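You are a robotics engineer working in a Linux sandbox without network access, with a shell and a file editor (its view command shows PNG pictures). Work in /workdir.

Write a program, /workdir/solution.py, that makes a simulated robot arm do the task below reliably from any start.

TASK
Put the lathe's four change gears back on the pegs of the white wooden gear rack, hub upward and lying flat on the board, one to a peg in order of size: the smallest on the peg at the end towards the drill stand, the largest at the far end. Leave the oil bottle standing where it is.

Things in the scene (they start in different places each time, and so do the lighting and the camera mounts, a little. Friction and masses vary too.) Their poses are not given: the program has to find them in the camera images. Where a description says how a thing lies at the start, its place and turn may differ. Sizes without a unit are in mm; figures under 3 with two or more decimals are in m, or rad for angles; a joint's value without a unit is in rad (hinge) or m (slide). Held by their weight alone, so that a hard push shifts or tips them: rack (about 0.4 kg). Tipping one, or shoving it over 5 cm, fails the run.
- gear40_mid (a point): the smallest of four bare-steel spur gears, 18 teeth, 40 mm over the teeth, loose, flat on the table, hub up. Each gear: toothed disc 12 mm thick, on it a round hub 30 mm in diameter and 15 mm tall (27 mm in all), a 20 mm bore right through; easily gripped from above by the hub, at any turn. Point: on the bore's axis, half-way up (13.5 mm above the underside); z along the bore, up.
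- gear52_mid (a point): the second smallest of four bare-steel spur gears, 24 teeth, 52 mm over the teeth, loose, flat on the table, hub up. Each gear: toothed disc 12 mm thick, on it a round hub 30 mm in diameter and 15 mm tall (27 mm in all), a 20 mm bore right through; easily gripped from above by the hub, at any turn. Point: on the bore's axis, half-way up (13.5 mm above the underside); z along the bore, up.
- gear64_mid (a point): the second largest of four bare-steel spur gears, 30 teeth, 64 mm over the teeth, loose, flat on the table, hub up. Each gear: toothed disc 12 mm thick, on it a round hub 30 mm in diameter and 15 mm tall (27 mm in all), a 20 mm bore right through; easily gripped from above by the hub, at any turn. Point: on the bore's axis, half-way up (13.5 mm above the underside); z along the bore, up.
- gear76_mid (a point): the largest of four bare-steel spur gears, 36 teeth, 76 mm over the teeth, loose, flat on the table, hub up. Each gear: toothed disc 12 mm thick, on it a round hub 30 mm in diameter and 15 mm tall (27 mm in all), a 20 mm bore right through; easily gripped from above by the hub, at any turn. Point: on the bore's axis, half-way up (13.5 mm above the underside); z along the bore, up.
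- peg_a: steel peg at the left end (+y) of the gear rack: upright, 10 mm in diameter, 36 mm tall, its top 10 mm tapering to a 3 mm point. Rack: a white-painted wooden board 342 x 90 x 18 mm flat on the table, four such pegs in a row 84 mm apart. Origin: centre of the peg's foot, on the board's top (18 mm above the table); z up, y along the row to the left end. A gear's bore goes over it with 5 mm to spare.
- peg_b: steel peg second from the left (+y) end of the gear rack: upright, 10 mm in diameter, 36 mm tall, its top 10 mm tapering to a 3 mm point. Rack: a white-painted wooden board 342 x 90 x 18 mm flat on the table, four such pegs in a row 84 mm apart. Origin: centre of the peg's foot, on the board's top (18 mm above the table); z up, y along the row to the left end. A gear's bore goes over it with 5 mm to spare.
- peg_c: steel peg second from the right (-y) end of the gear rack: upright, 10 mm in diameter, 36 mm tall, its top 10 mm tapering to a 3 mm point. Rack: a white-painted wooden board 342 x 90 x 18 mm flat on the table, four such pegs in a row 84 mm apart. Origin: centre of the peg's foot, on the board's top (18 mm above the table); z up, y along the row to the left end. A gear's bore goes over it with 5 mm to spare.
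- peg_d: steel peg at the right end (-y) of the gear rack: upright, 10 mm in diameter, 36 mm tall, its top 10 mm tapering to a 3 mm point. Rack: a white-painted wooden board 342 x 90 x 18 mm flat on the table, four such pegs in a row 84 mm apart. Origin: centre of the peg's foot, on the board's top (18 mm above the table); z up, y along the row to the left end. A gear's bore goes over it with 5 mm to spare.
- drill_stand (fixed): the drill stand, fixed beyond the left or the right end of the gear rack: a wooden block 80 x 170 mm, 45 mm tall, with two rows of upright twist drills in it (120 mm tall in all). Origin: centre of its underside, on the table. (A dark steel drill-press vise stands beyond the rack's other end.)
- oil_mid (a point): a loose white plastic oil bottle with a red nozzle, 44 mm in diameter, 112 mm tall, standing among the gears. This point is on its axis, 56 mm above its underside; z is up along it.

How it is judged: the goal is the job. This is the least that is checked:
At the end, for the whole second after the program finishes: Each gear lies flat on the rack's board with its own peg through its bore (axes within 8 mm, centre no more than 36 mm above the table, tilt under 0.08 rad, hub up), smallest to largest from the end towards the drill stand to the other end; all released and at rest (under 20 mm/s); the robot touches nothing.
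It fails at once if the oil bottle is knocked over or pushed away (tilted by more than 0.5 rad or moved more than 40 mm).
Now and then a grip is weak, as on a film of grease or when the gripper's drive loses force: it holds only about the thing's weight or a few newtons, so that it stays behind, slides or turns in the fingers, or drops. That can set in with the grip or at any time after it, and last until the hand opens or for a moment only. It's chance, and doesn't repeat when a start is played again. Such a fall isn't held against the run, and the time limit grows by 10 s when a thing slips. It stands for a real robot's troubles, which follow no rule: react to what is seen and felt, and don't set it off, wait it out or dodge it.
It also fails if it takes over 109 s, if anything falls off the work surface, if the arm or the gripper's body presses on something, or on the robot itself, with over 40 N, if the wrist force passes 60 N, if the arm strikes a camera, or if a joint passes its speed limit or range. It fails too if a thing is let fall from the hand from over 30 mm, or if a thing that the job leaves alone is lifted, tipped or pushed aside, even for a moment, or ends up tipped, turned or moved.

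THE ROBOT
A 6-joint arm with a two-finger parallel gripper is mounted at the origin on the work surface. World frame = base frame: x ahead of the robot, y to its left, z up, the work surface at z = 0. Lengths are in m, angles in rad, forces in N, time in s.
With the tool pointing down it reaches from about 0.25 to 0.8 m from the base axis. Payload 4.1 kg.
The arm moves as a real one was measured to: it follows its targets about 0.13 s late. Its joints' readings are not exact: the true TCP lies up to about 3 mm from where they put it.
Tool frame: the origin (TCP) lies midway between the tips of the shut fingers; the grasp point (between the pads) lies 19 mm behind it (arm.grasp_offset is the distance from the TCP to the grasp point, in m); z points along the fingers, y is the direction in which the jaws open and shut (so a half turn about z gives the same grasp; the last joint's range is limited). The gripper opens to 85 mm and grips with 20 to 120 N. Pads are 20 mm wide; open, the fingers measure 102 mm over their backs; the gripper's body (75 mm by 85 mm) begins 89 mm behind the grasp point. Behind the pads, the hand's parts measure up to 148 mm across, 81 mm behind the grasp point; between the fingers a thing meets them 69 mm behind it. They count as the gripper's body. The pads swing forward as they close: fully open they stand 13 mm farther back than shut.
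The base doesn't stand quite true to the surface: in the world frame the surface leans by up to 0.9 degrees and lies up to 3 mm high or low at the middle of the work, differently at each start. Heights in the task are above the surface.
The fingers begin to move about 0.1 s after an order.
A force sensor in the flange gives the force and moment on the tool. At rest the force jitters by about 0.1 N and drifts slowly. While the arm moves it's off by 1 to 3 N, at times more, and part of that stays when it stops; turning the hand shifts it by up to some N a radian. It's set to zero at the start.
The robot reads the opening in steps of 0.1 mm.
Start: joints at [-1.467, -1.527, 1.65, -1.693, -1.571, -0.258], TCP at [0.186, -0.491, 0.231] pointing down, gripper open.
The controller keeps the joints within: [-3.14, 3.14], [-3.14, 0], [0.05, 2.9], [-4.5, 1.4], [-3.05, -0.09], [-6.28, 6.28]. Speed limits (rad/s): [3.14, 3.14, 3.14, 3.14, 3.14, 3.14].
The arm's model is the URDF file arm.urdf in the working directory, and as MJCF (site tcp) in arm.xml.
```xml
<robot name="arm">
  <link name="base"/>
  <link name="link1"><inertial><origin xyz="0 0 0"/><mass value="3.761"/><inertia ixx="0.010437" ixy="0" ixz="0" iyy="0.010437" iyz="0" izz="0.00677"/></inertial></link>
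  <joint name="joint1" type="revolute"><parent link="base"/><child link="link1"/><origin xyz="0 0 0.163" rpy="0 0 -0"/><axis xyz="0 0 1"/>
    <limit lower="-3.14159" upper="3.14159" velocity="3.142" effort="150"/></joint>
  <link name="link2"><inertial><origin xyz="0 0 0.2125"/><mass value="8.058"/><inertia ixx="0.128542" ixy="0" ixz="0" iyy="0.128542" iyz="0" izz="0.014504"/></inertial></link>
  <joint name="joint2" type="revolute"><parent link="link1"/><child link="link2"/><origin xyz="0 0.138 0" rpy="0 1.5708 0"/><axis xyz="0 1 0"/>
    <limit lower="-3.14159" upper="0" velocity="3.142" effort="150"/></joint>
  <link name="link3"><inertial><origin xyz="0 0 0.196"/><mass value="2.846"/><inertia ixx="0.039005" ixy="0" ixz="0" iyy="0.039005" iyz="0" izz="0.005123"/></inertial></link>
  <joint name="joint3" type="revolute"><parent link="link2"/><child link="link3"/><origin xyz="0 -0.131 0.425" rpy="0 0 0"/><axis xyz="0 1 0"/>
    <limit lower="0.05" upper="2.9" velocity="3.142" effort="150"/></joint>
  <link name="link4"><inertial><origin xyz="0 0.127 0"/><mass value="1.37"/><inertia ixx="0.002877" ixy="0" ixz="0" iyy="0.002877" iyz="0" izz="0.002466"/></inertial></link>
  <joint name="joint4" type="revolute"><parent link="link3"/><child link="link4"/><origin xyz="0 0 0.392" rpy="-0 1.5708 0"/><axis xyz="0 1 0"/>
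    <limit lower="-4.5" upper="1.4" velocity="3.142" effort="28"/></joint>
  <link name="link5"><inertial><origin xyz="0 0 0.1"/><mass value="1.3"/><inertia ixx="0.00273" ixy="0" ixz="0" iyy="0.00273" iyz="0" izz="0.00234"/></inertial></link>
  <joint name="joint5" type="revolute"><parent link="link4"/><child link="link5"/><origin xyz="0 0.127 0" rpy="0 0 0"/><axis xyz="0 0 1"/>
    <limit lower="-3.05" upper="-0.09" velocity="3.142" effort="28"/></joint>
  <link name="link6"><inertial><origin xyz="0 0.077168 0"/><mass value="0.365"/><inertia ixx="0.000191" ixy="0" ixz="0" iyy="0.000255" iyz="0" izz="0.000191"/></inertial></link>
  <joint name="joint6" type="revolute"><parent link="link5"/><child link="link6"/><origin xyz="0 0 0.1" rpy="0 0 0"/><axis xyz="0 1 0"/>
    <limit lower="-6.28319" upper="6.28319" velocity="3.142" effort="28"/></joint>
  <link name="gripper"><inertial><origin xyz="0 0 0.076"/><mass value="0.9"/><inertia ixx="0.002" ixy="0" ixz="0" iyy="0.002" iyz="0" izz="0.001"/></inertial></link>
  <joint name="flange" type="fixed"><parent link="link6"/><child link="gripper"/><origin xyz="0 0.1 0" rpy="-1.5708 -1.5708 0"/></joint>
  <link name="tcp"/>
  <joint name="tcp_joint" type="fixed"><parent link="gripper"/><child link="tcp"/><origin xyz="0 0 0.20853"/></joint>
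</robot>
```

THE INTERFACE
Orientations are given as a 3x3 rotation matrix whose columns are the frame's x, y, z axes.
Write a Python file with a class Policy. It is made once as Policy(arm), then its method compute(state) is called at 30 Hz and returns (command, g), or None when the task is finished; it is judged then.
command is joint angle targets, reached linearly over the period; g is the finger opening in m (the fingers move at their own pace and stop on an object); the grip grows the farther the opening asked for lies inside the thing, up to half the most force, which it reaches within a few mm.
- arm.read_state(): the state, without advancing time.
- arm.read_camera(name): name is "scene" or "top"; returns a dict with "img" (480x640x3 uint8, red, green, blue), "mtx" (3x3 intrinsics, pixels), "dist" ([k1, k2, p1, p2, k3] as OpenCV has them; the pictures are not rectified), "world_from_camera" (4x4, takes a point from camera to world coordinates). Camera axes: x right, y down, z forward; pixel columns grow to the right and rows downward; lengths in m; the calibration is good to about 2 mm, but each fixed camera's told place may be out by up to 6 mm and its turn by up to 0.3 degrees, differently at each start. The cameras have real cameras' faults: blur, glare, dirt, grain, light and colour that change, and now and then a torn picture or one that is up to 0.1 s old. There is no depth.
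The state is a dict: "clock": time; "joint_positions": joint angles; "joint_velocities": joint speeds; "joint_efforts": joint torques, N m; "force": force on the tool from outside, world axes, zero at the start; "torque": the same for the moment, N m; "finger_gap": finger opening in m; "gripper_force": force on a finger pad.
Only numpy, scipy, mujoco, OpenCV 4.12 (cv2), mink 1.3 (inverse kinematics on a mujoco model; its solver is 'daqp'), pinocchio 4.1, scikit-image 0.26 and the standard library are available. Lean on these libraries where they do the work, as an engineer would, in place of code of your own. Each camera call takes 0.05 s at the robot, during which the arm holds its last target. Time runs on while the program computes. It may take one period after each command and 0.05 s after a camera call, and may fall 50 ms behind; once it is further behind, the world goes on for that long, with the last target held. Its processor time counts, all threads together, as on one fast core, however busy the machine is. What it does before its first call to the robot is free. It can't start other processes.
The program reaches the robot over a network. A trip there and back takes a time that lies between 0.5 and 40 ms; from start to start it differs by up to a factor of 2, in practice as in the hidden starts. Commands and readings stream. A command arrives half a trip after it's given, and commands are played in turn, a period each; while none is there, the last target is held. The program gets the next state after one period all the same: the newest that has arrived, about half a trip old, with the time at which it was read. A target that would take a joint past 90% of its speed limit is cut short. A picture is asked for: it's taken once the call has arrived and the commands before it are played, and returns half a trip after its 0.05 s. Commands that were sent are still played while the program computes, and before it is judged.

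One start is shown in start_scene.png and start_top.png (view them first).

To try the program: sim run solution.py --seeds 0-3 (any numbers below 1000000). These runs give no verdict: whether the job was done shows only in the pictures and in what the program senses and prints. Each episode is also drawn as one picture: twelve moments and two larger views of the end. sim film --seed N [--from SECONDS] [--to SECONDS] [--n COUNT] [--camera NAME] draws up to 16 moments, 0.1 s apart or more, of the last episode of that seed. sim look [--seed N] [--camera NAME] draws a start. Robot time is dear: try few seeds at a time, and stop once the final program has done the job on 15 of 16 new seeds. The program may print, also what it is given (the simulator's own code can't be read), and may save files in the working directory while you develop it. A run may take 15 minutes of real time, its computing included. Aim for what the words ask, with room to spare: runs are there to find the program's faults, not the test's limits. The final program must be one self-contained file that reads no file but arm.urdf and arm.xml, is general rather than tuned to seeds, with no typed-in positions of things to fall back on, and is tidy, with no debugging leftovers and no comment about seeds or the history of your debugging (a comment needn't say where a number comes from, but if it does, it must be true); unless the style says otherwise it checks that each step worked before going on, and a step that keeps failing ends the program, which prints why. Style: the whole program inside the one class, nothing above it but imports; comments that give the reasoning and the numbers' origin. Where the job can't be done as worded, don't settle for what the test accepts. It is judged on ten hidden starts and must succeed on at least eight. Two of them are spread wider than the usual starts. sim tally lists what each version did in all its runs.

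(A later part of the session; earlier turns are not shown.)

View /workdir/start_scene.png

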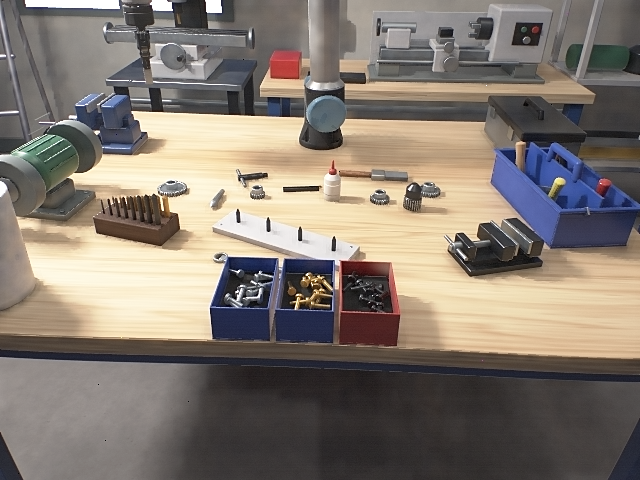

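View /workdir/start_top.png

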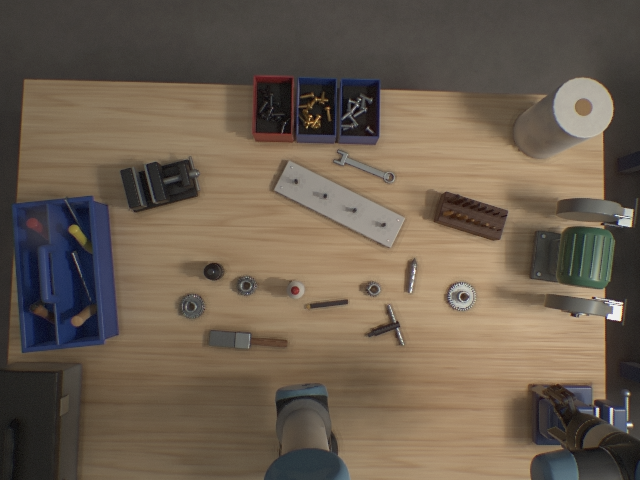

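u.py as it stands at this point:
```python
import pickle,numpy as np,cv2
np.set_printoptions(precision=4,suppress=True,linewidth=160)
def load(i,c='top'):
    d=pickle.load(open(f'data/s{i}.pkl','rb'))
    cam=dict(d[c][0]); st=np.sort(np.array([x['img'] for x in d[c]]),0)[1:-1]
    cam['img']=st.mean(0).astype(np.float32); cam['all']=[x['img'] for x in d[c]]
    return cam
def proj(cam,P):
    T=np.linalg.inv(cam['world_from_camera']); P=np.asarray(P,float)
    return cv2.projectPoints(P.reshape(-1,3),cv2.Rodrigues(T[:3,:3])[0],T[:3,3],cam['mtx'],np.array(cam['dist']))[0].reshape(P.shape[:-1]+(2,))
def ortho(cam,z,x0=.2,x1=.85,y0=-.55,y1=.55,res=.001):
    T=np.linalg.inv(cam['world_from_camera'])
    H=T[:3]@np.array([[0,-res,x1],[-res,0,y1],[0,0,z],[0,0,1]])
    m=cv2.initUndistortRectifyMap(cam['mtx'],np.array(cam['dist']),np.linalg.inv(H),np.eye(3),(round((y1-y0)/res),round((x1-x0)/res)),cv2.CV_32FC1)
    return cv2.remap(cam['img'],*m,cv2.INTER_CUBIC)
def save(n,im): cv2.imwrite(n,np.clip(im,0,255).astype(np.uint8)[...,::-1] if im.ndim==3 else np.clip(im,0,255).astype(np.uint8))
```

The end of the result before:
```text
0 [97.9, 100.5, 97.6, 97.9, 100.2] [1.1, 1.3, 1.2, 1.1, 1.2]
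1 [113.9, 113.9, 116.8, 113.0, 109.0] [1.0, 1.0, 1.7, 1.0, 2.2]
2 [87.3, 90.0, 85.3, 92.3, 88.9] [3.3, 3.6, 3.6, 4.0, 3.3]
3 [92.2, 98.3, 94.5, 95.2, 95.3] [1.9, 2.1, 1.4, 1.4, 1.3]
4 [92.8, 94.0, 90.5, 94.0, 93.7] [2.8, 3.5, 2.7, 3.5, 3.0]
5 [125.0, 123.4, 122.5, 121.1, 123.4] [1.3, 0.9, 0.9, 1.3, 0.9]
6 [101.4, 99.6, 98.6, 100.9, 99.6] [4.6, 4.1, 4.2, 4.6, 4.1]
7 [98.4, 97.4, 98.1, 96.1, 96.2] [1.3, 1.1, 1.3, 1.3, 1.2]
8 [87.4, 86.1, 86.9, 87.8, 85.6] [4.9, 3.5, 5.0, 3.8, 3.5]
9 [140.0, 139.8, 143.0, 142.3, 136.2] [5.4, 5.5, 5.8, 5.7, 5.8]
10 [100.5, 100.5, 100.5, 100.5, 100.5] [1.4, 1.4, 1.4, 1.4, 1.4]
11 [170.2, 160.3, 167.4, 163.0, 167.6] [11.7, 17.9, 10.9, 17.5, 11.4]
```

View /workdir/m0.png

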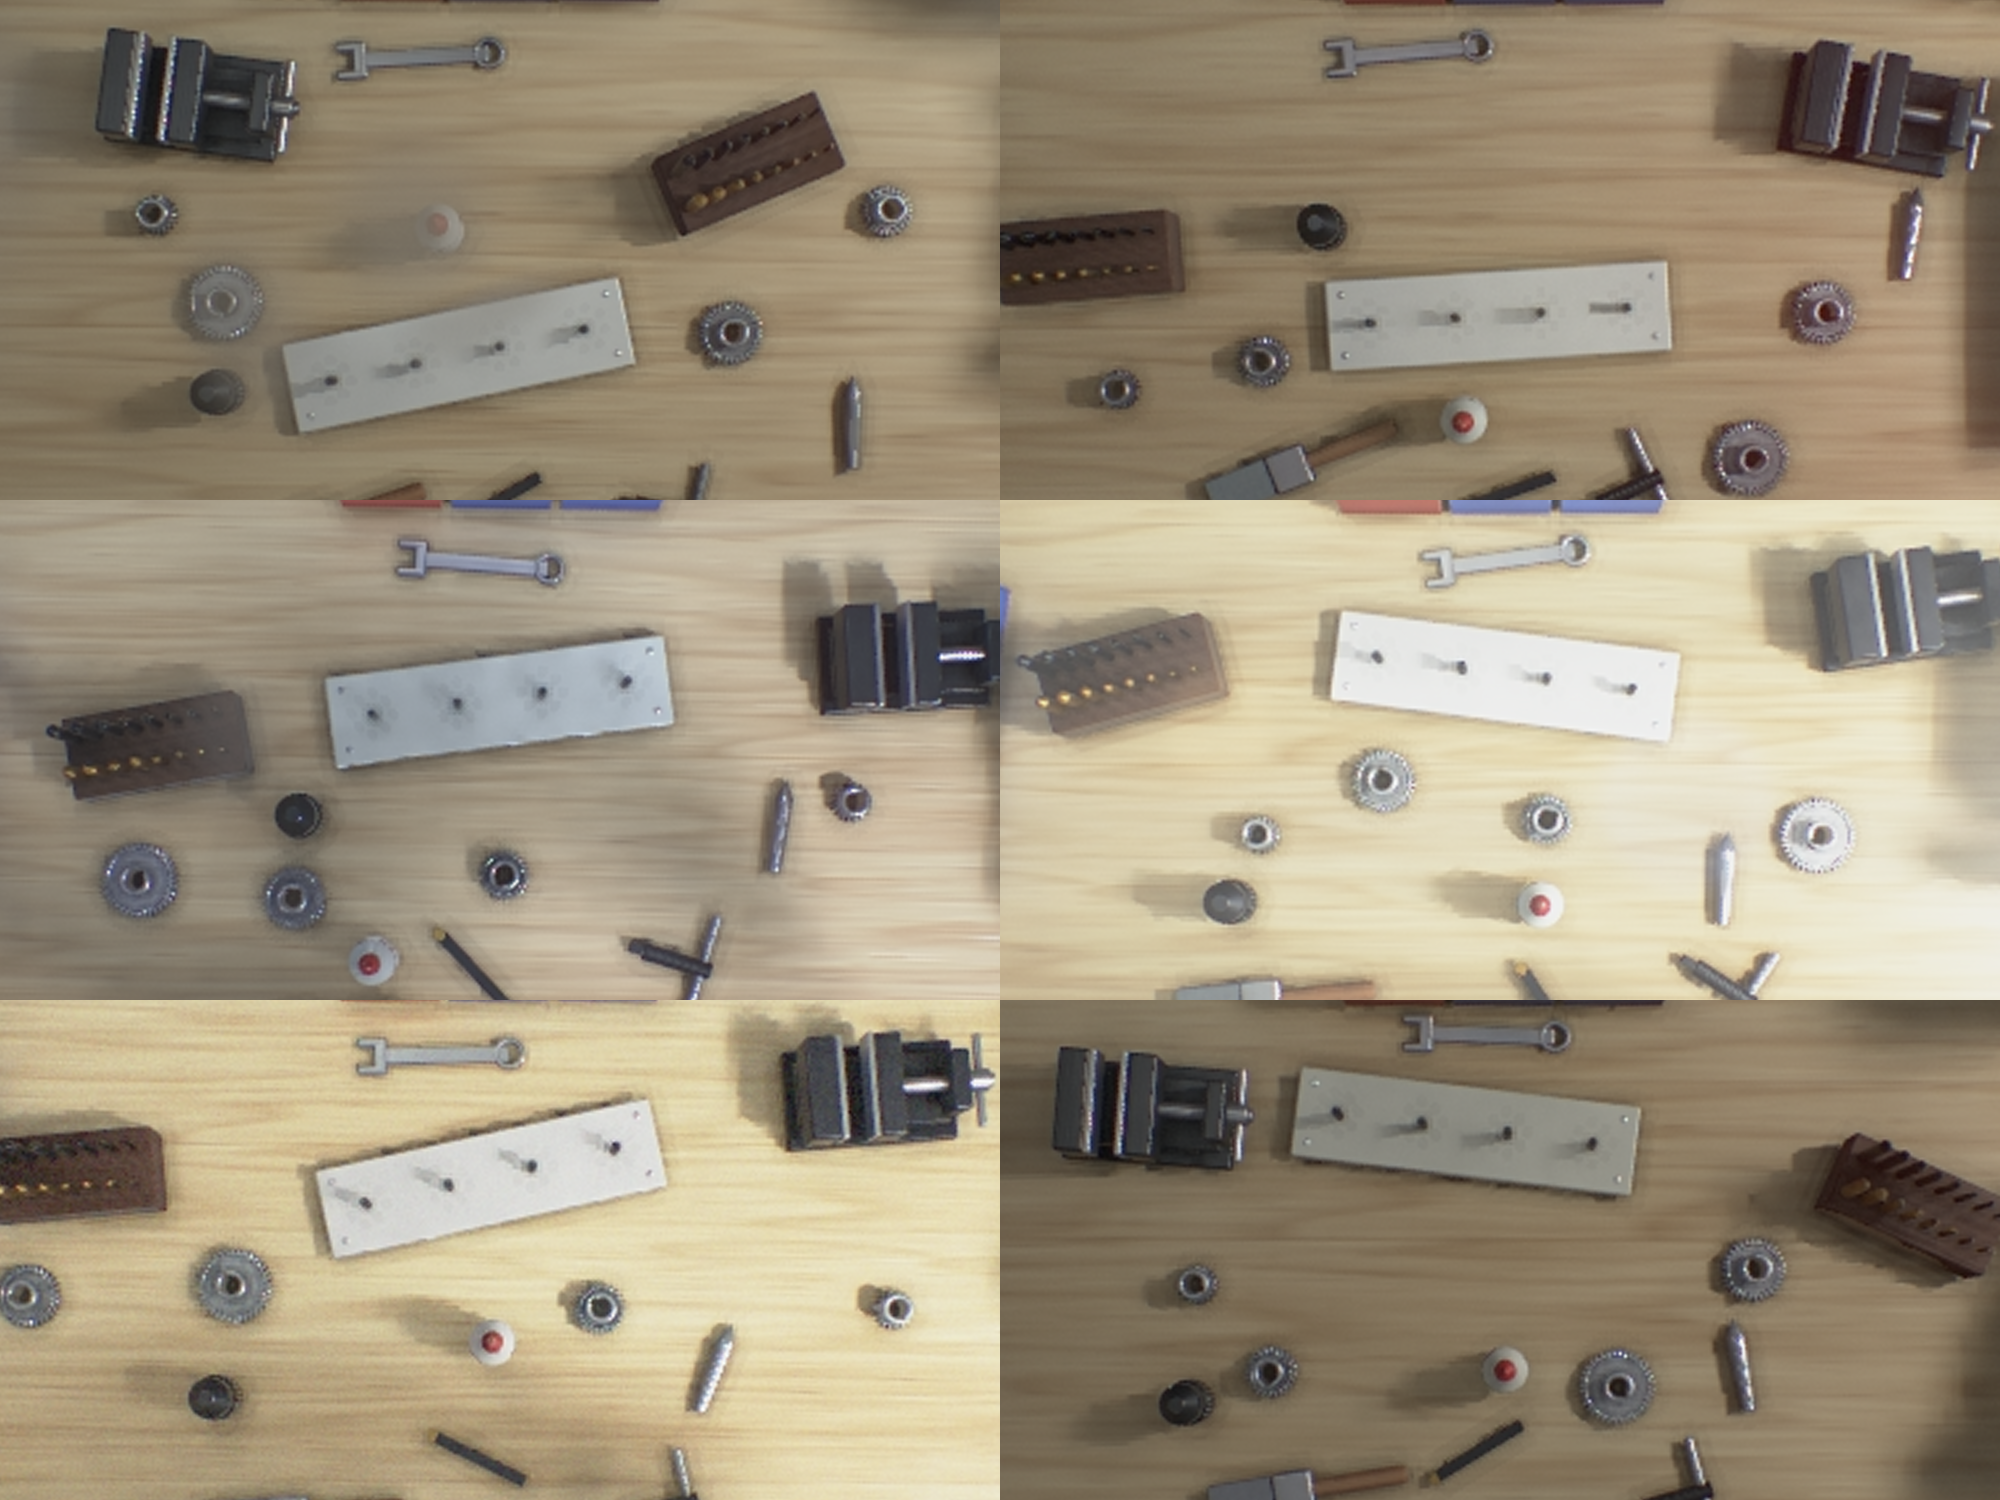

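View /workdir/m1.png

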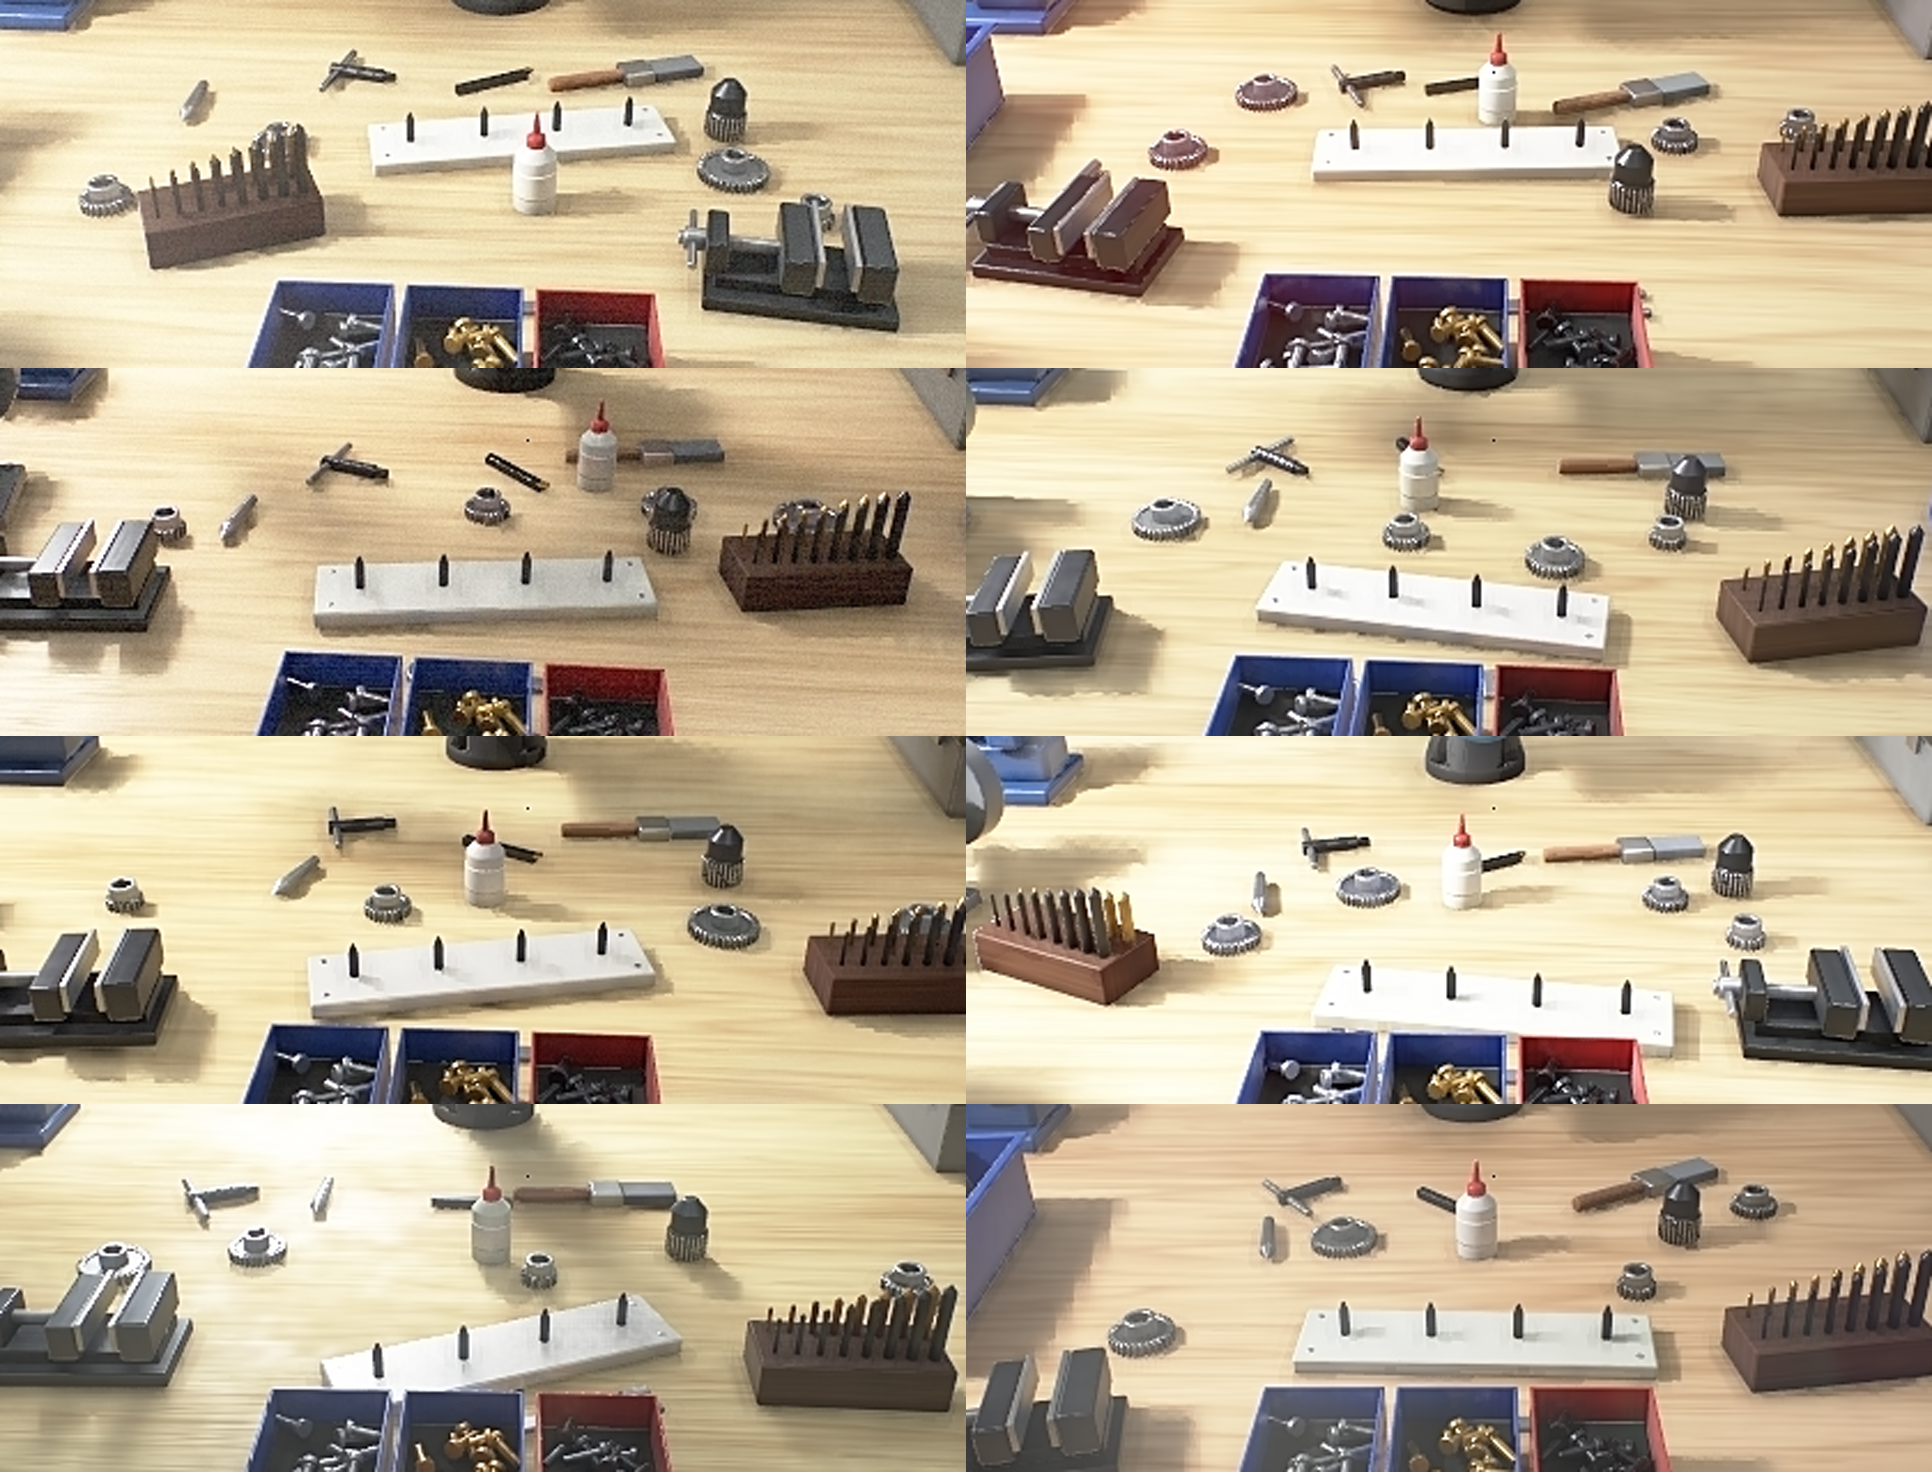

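```bash
cd /workdir; mkdir -p looks; for s in $(seq 100 147); do p=$(sim look --seed $s --camera top | awk '{print $2}'); mv $p looks/t$s.png; done; ls looks | wc -l
cat >> u.py <<'E'
def look(s):
    if s<100: return load(s)
    c=load(1); c['img']=cv2.imread(f'looks/t{s}.png')[...,::-1].astype(np.float32); c['world_from_camera'][2,3]=1.215
    return c
E
python -c "
from u import *
print([round(load(i)['world_from_camera'][2,3],3) for i in range(12)])
rows=[]
for i in (0,3,5,11,1,8):
    o=cv2.GaussianBlur(ortho(load(i),.012,.2,.82,-.62,.62,.002),(0,0),.7)
    L=np.log(np.clip(o,0,255)+8)
    bg=np.log(cv2.medianBlur(np.clip(o,0,255).astype(np.uint8),121)+8.)
    D=L-bg
    rows.append(np.hstack([128+500*(D[...,2]-D[...,1]),128+500*(D[...,0]-D[...,1]),128+120*D[...,1]]))
save('m0.png',np.vstack(rows))
o=[look(s)['img'][110:380,80:560] for s in range(100,124)]
save('m1.png',np.vstack([np.hstack(o[r*4:r*4+4]) for r in range(6)]))
"
```

View /workdir/m0.png

View /workdir/m1.png

```text
48
[np.float64(1.204), np.float64(1.223), np.float64(1.227), np.float64(1.225), np.float64(1.23), np.float64(1.213), np.float64(1.219), np.float64(1.207), np.float64(1.218), np.float64(1.227), np.float64(1.235), np.float64(1.23)]
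```

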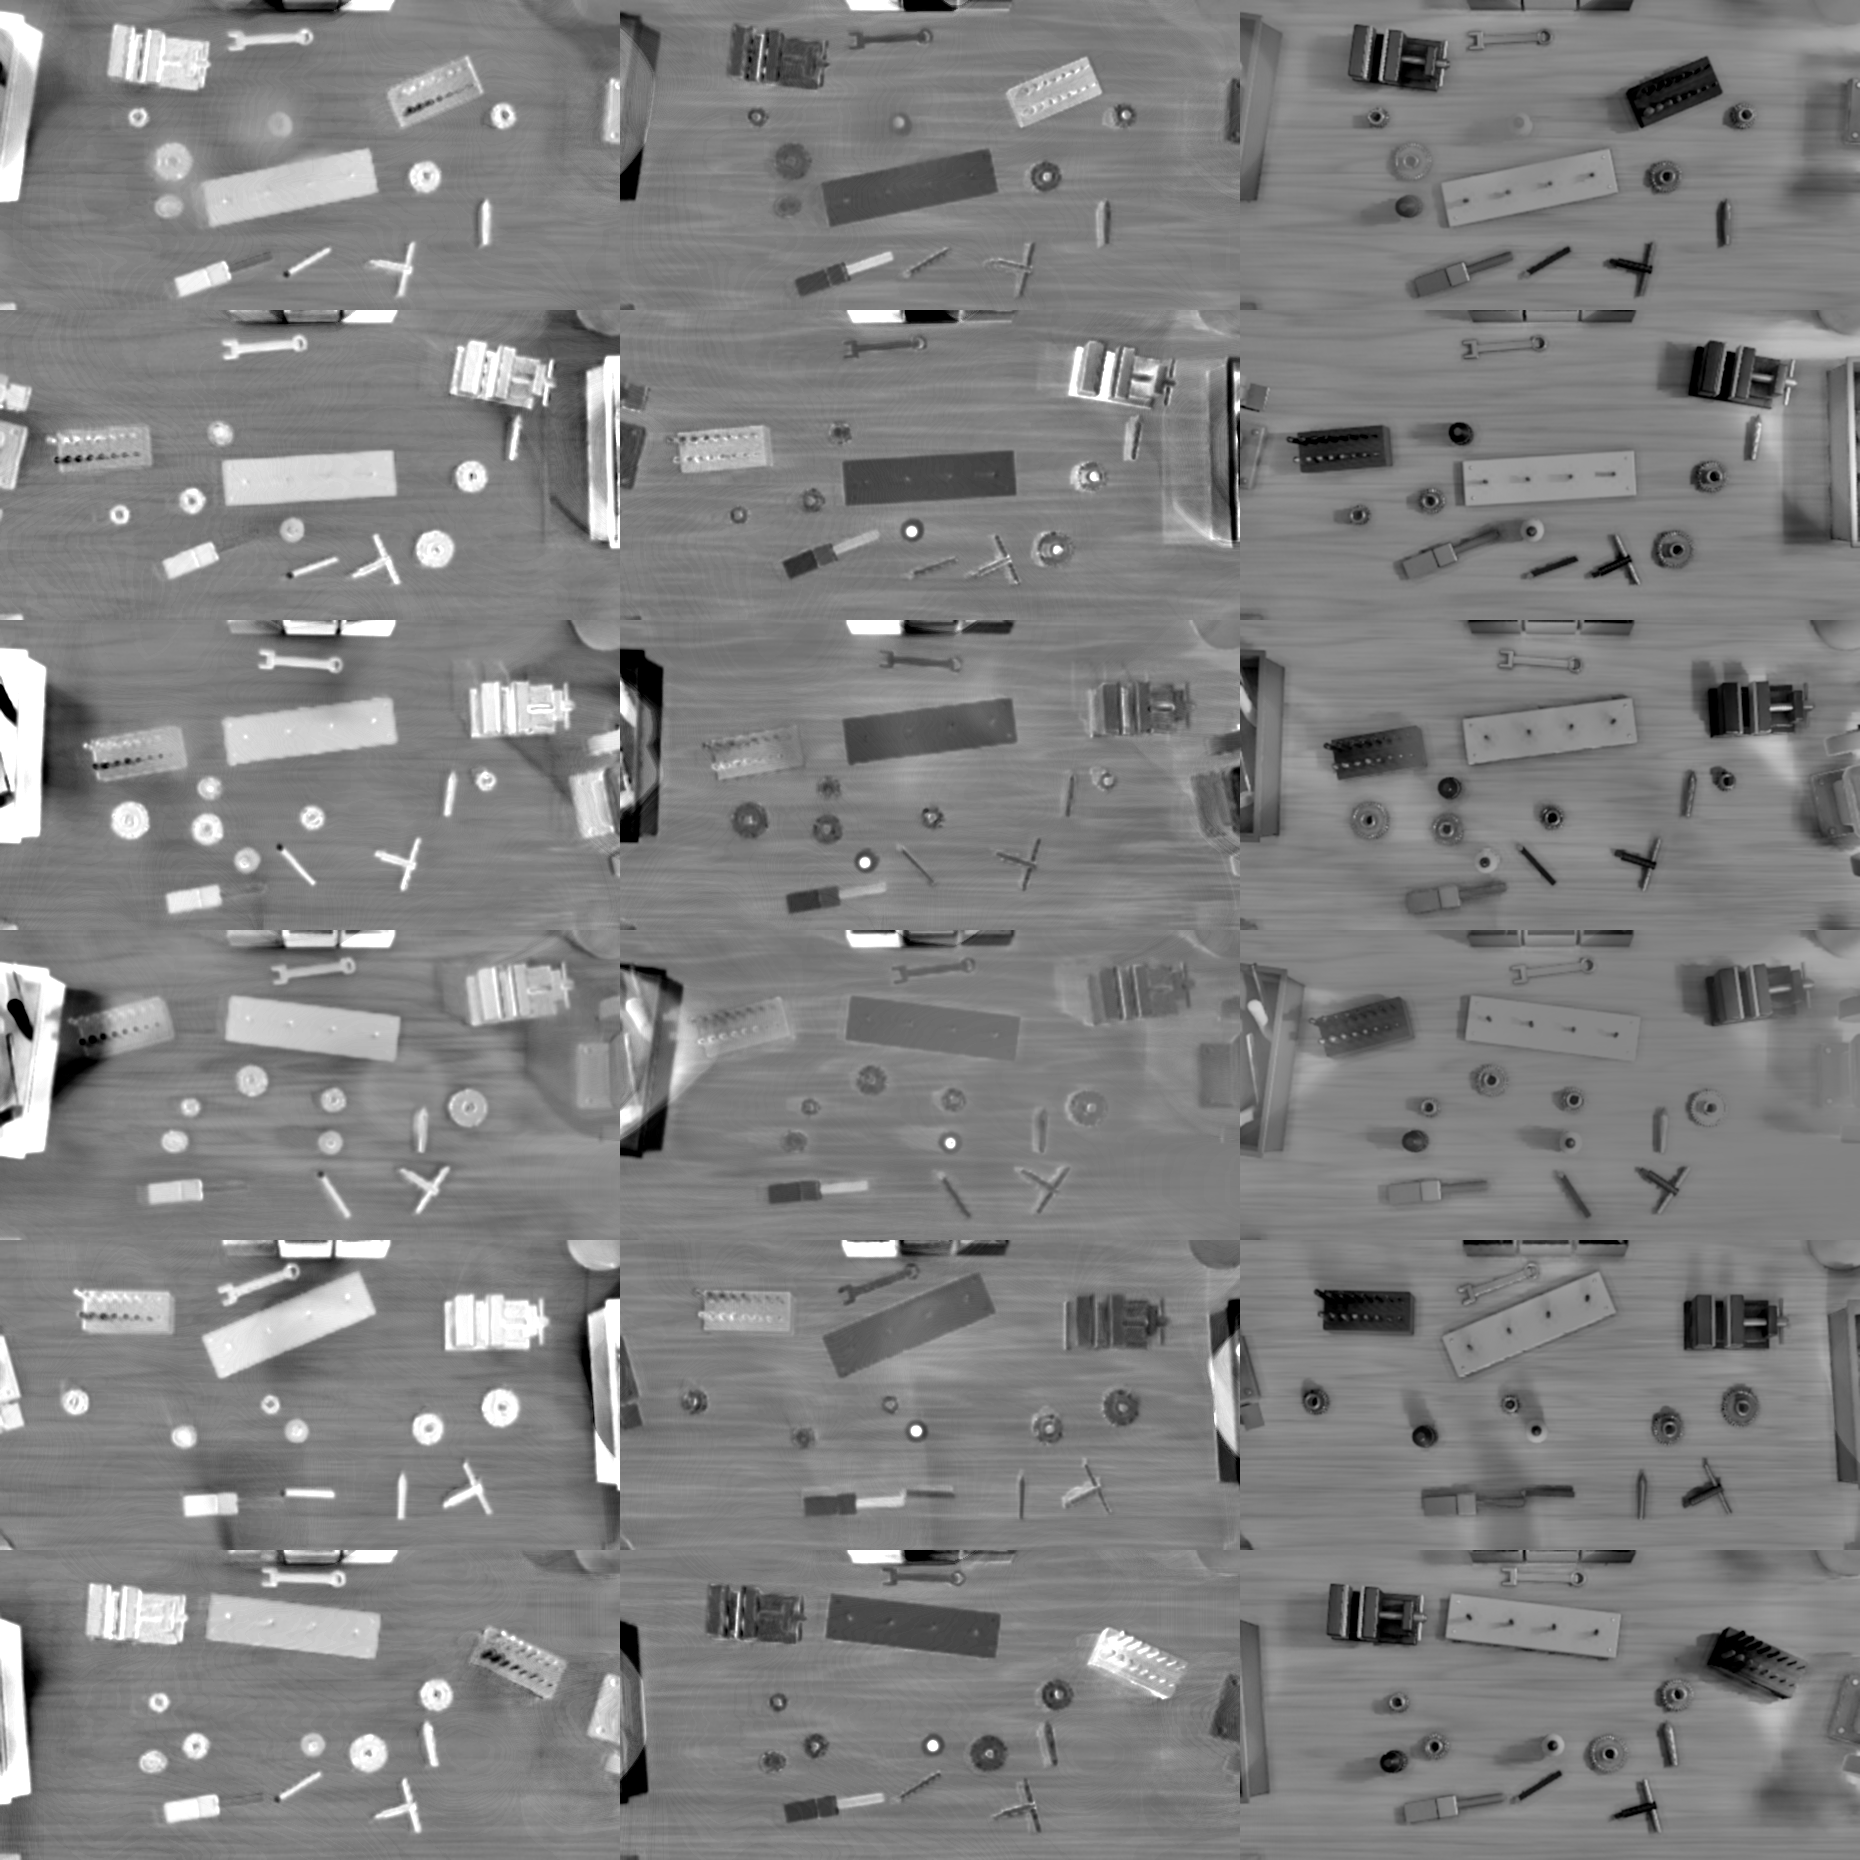

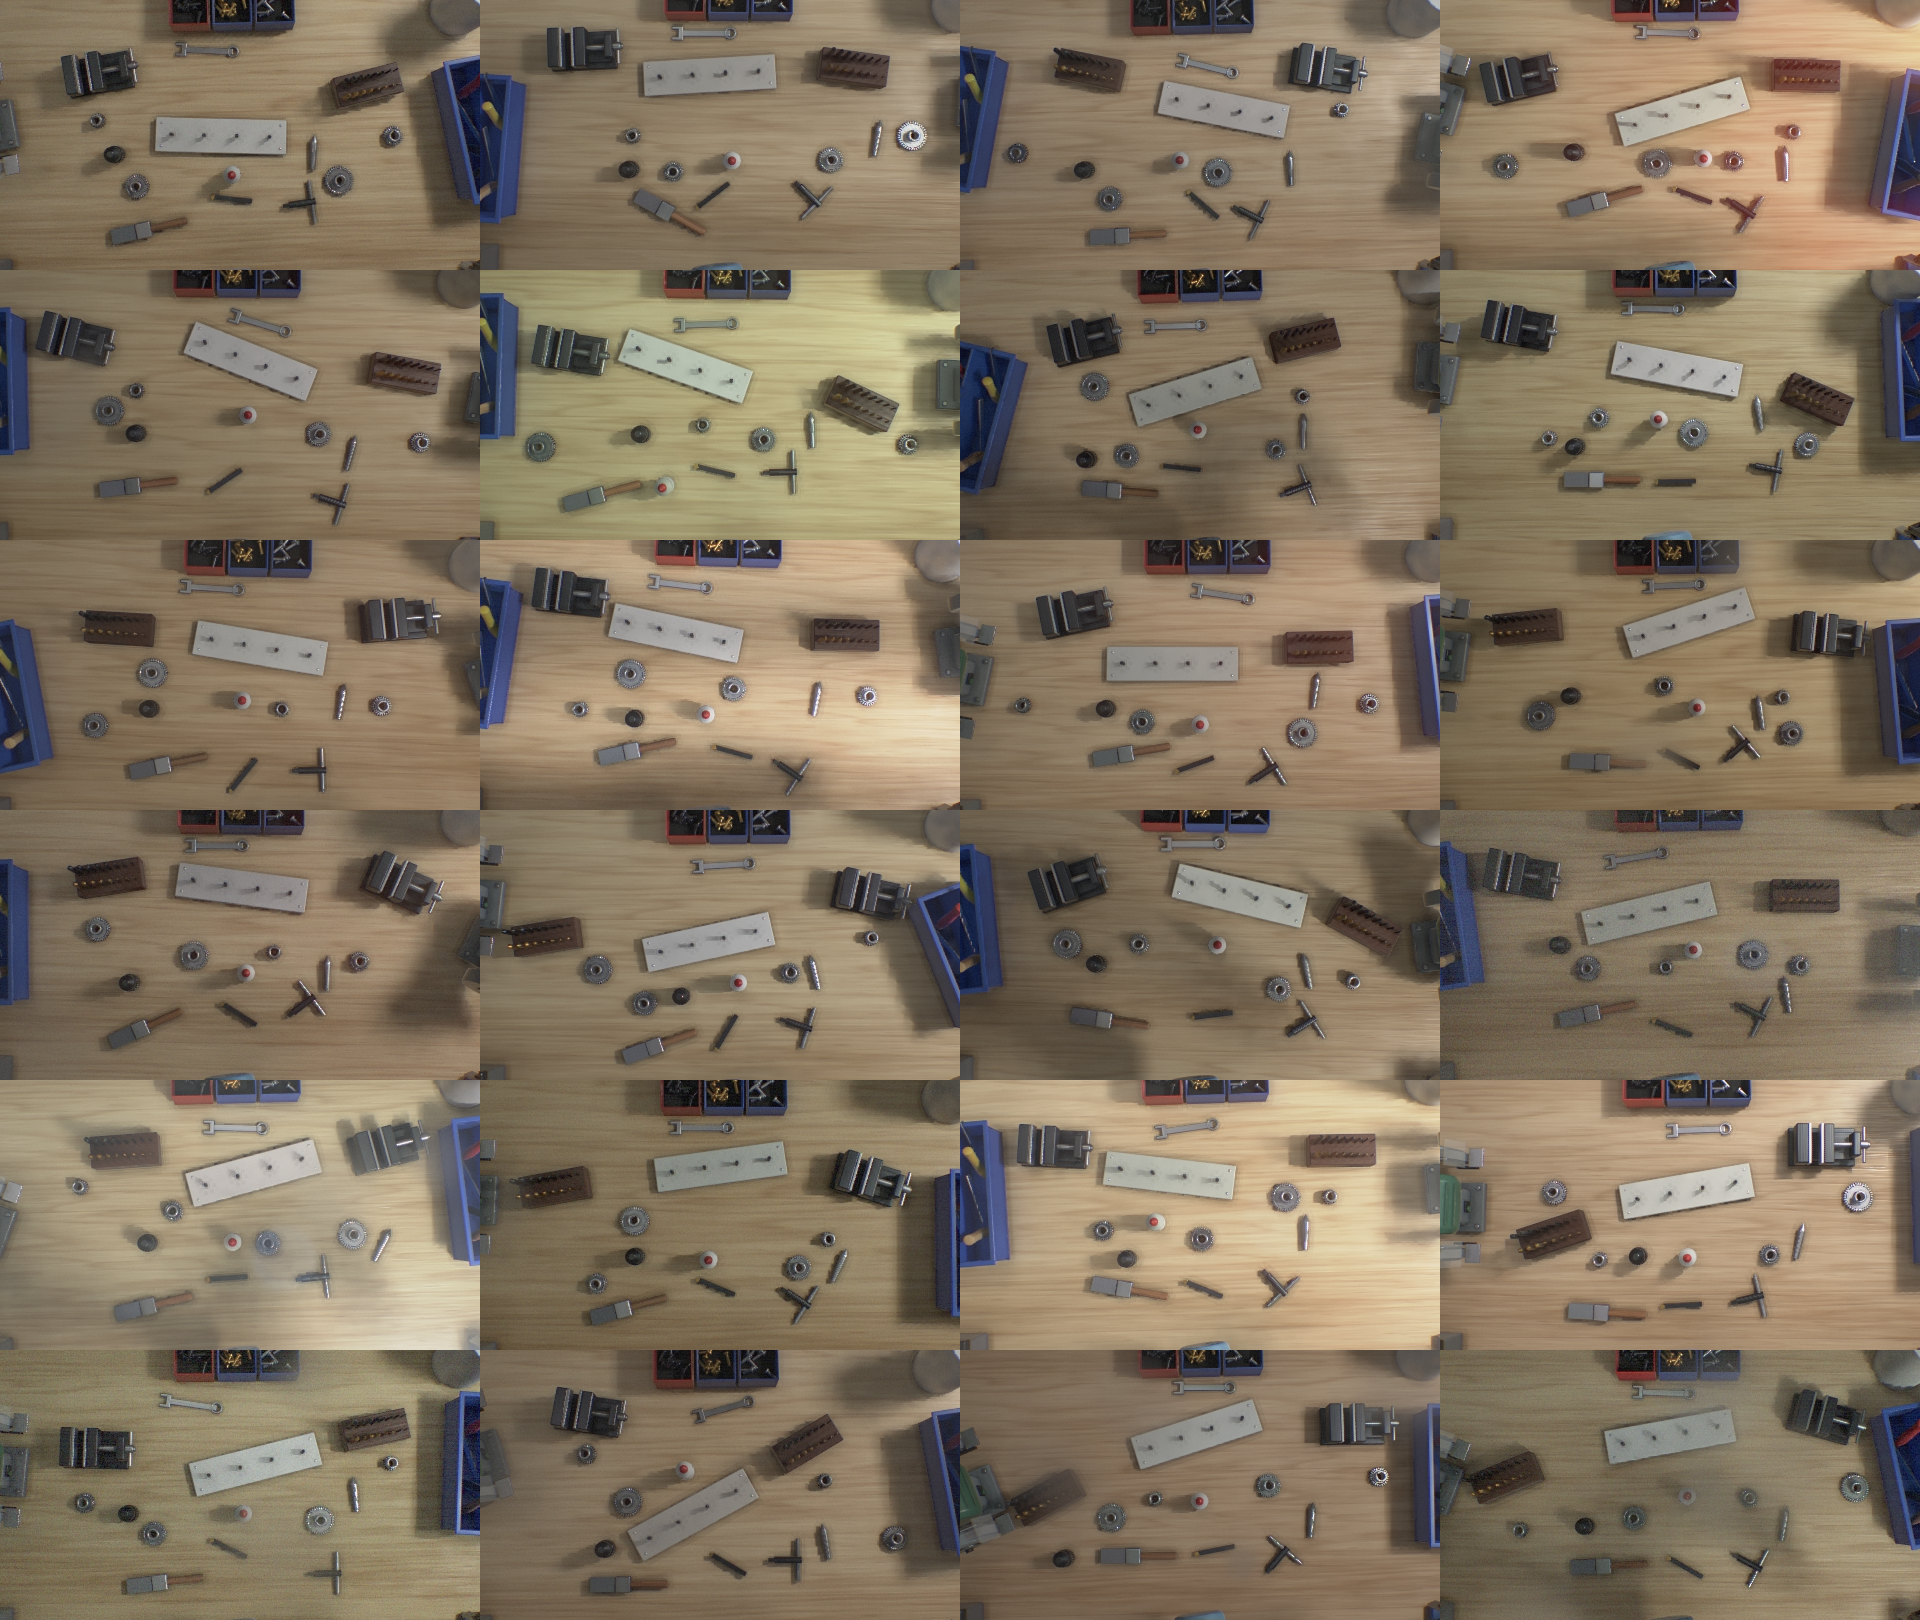

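```bash
cd /workdir; cat > p1.py <<'E'
from u import *
from scipy import ndimage as ndi
from skimage.feature import peak_local_max
res=.002
rows=[]
for s in list(range(12))+list(range(100,112)):
    c=look(s)
    o=np.clip(ortho(c,.012,.2,.8,-.6,.6,res),0,255)
    L=np.log(cv2.GaussianBlur(o,(0,0),.8)+20)
    b=L[...,2]-.75*L[...,1]-.25*L[...,0]
    gi,gj=np.gradient(b); n=np.sqrt(gi**2+gj**2+.01**2); gi/=n; gj/=n
    S=[]
    ii,jj=np.mgrid[-24:25,-24:25]; r=np.hypot(ii,jj)+1e-9
    for R in (20,26,32,38):
        w=np.exp(-.5*((r-(R-1)/2)/.6)**2); w/=w.sum()
        S.append(-cv2.filter2D(gi,-1,w*ii/r)-cv2.filter2D(gj,-1,w*jj/r))
    S=np.array(S); pk=peak_local_max(S.max(0),min_distance=12,num_peaks=8)
    t=[]
    for i,j in pk:
        x,y=.8-i*res,.6-j*res
        p=np.clip(ortho(c,.012,x-.05,x+.05,y-.05,y+.05,.1/120),0,255).astype(np.uint8).copy()
        cv2.putText(p,'%d %.2f'%(40+12*S[:,i,j].argmax(),S[:,i,j].max()),(2,12),0,.45,(0,0,255),1)
        t.append(p)
    rows.append(np.hstack(t))
save('m0.png',np.hstack([np.vstack(rows[:12]),np.vstack(rows[12:])]))
E
python p1.py
```

View /workdir/m0.png

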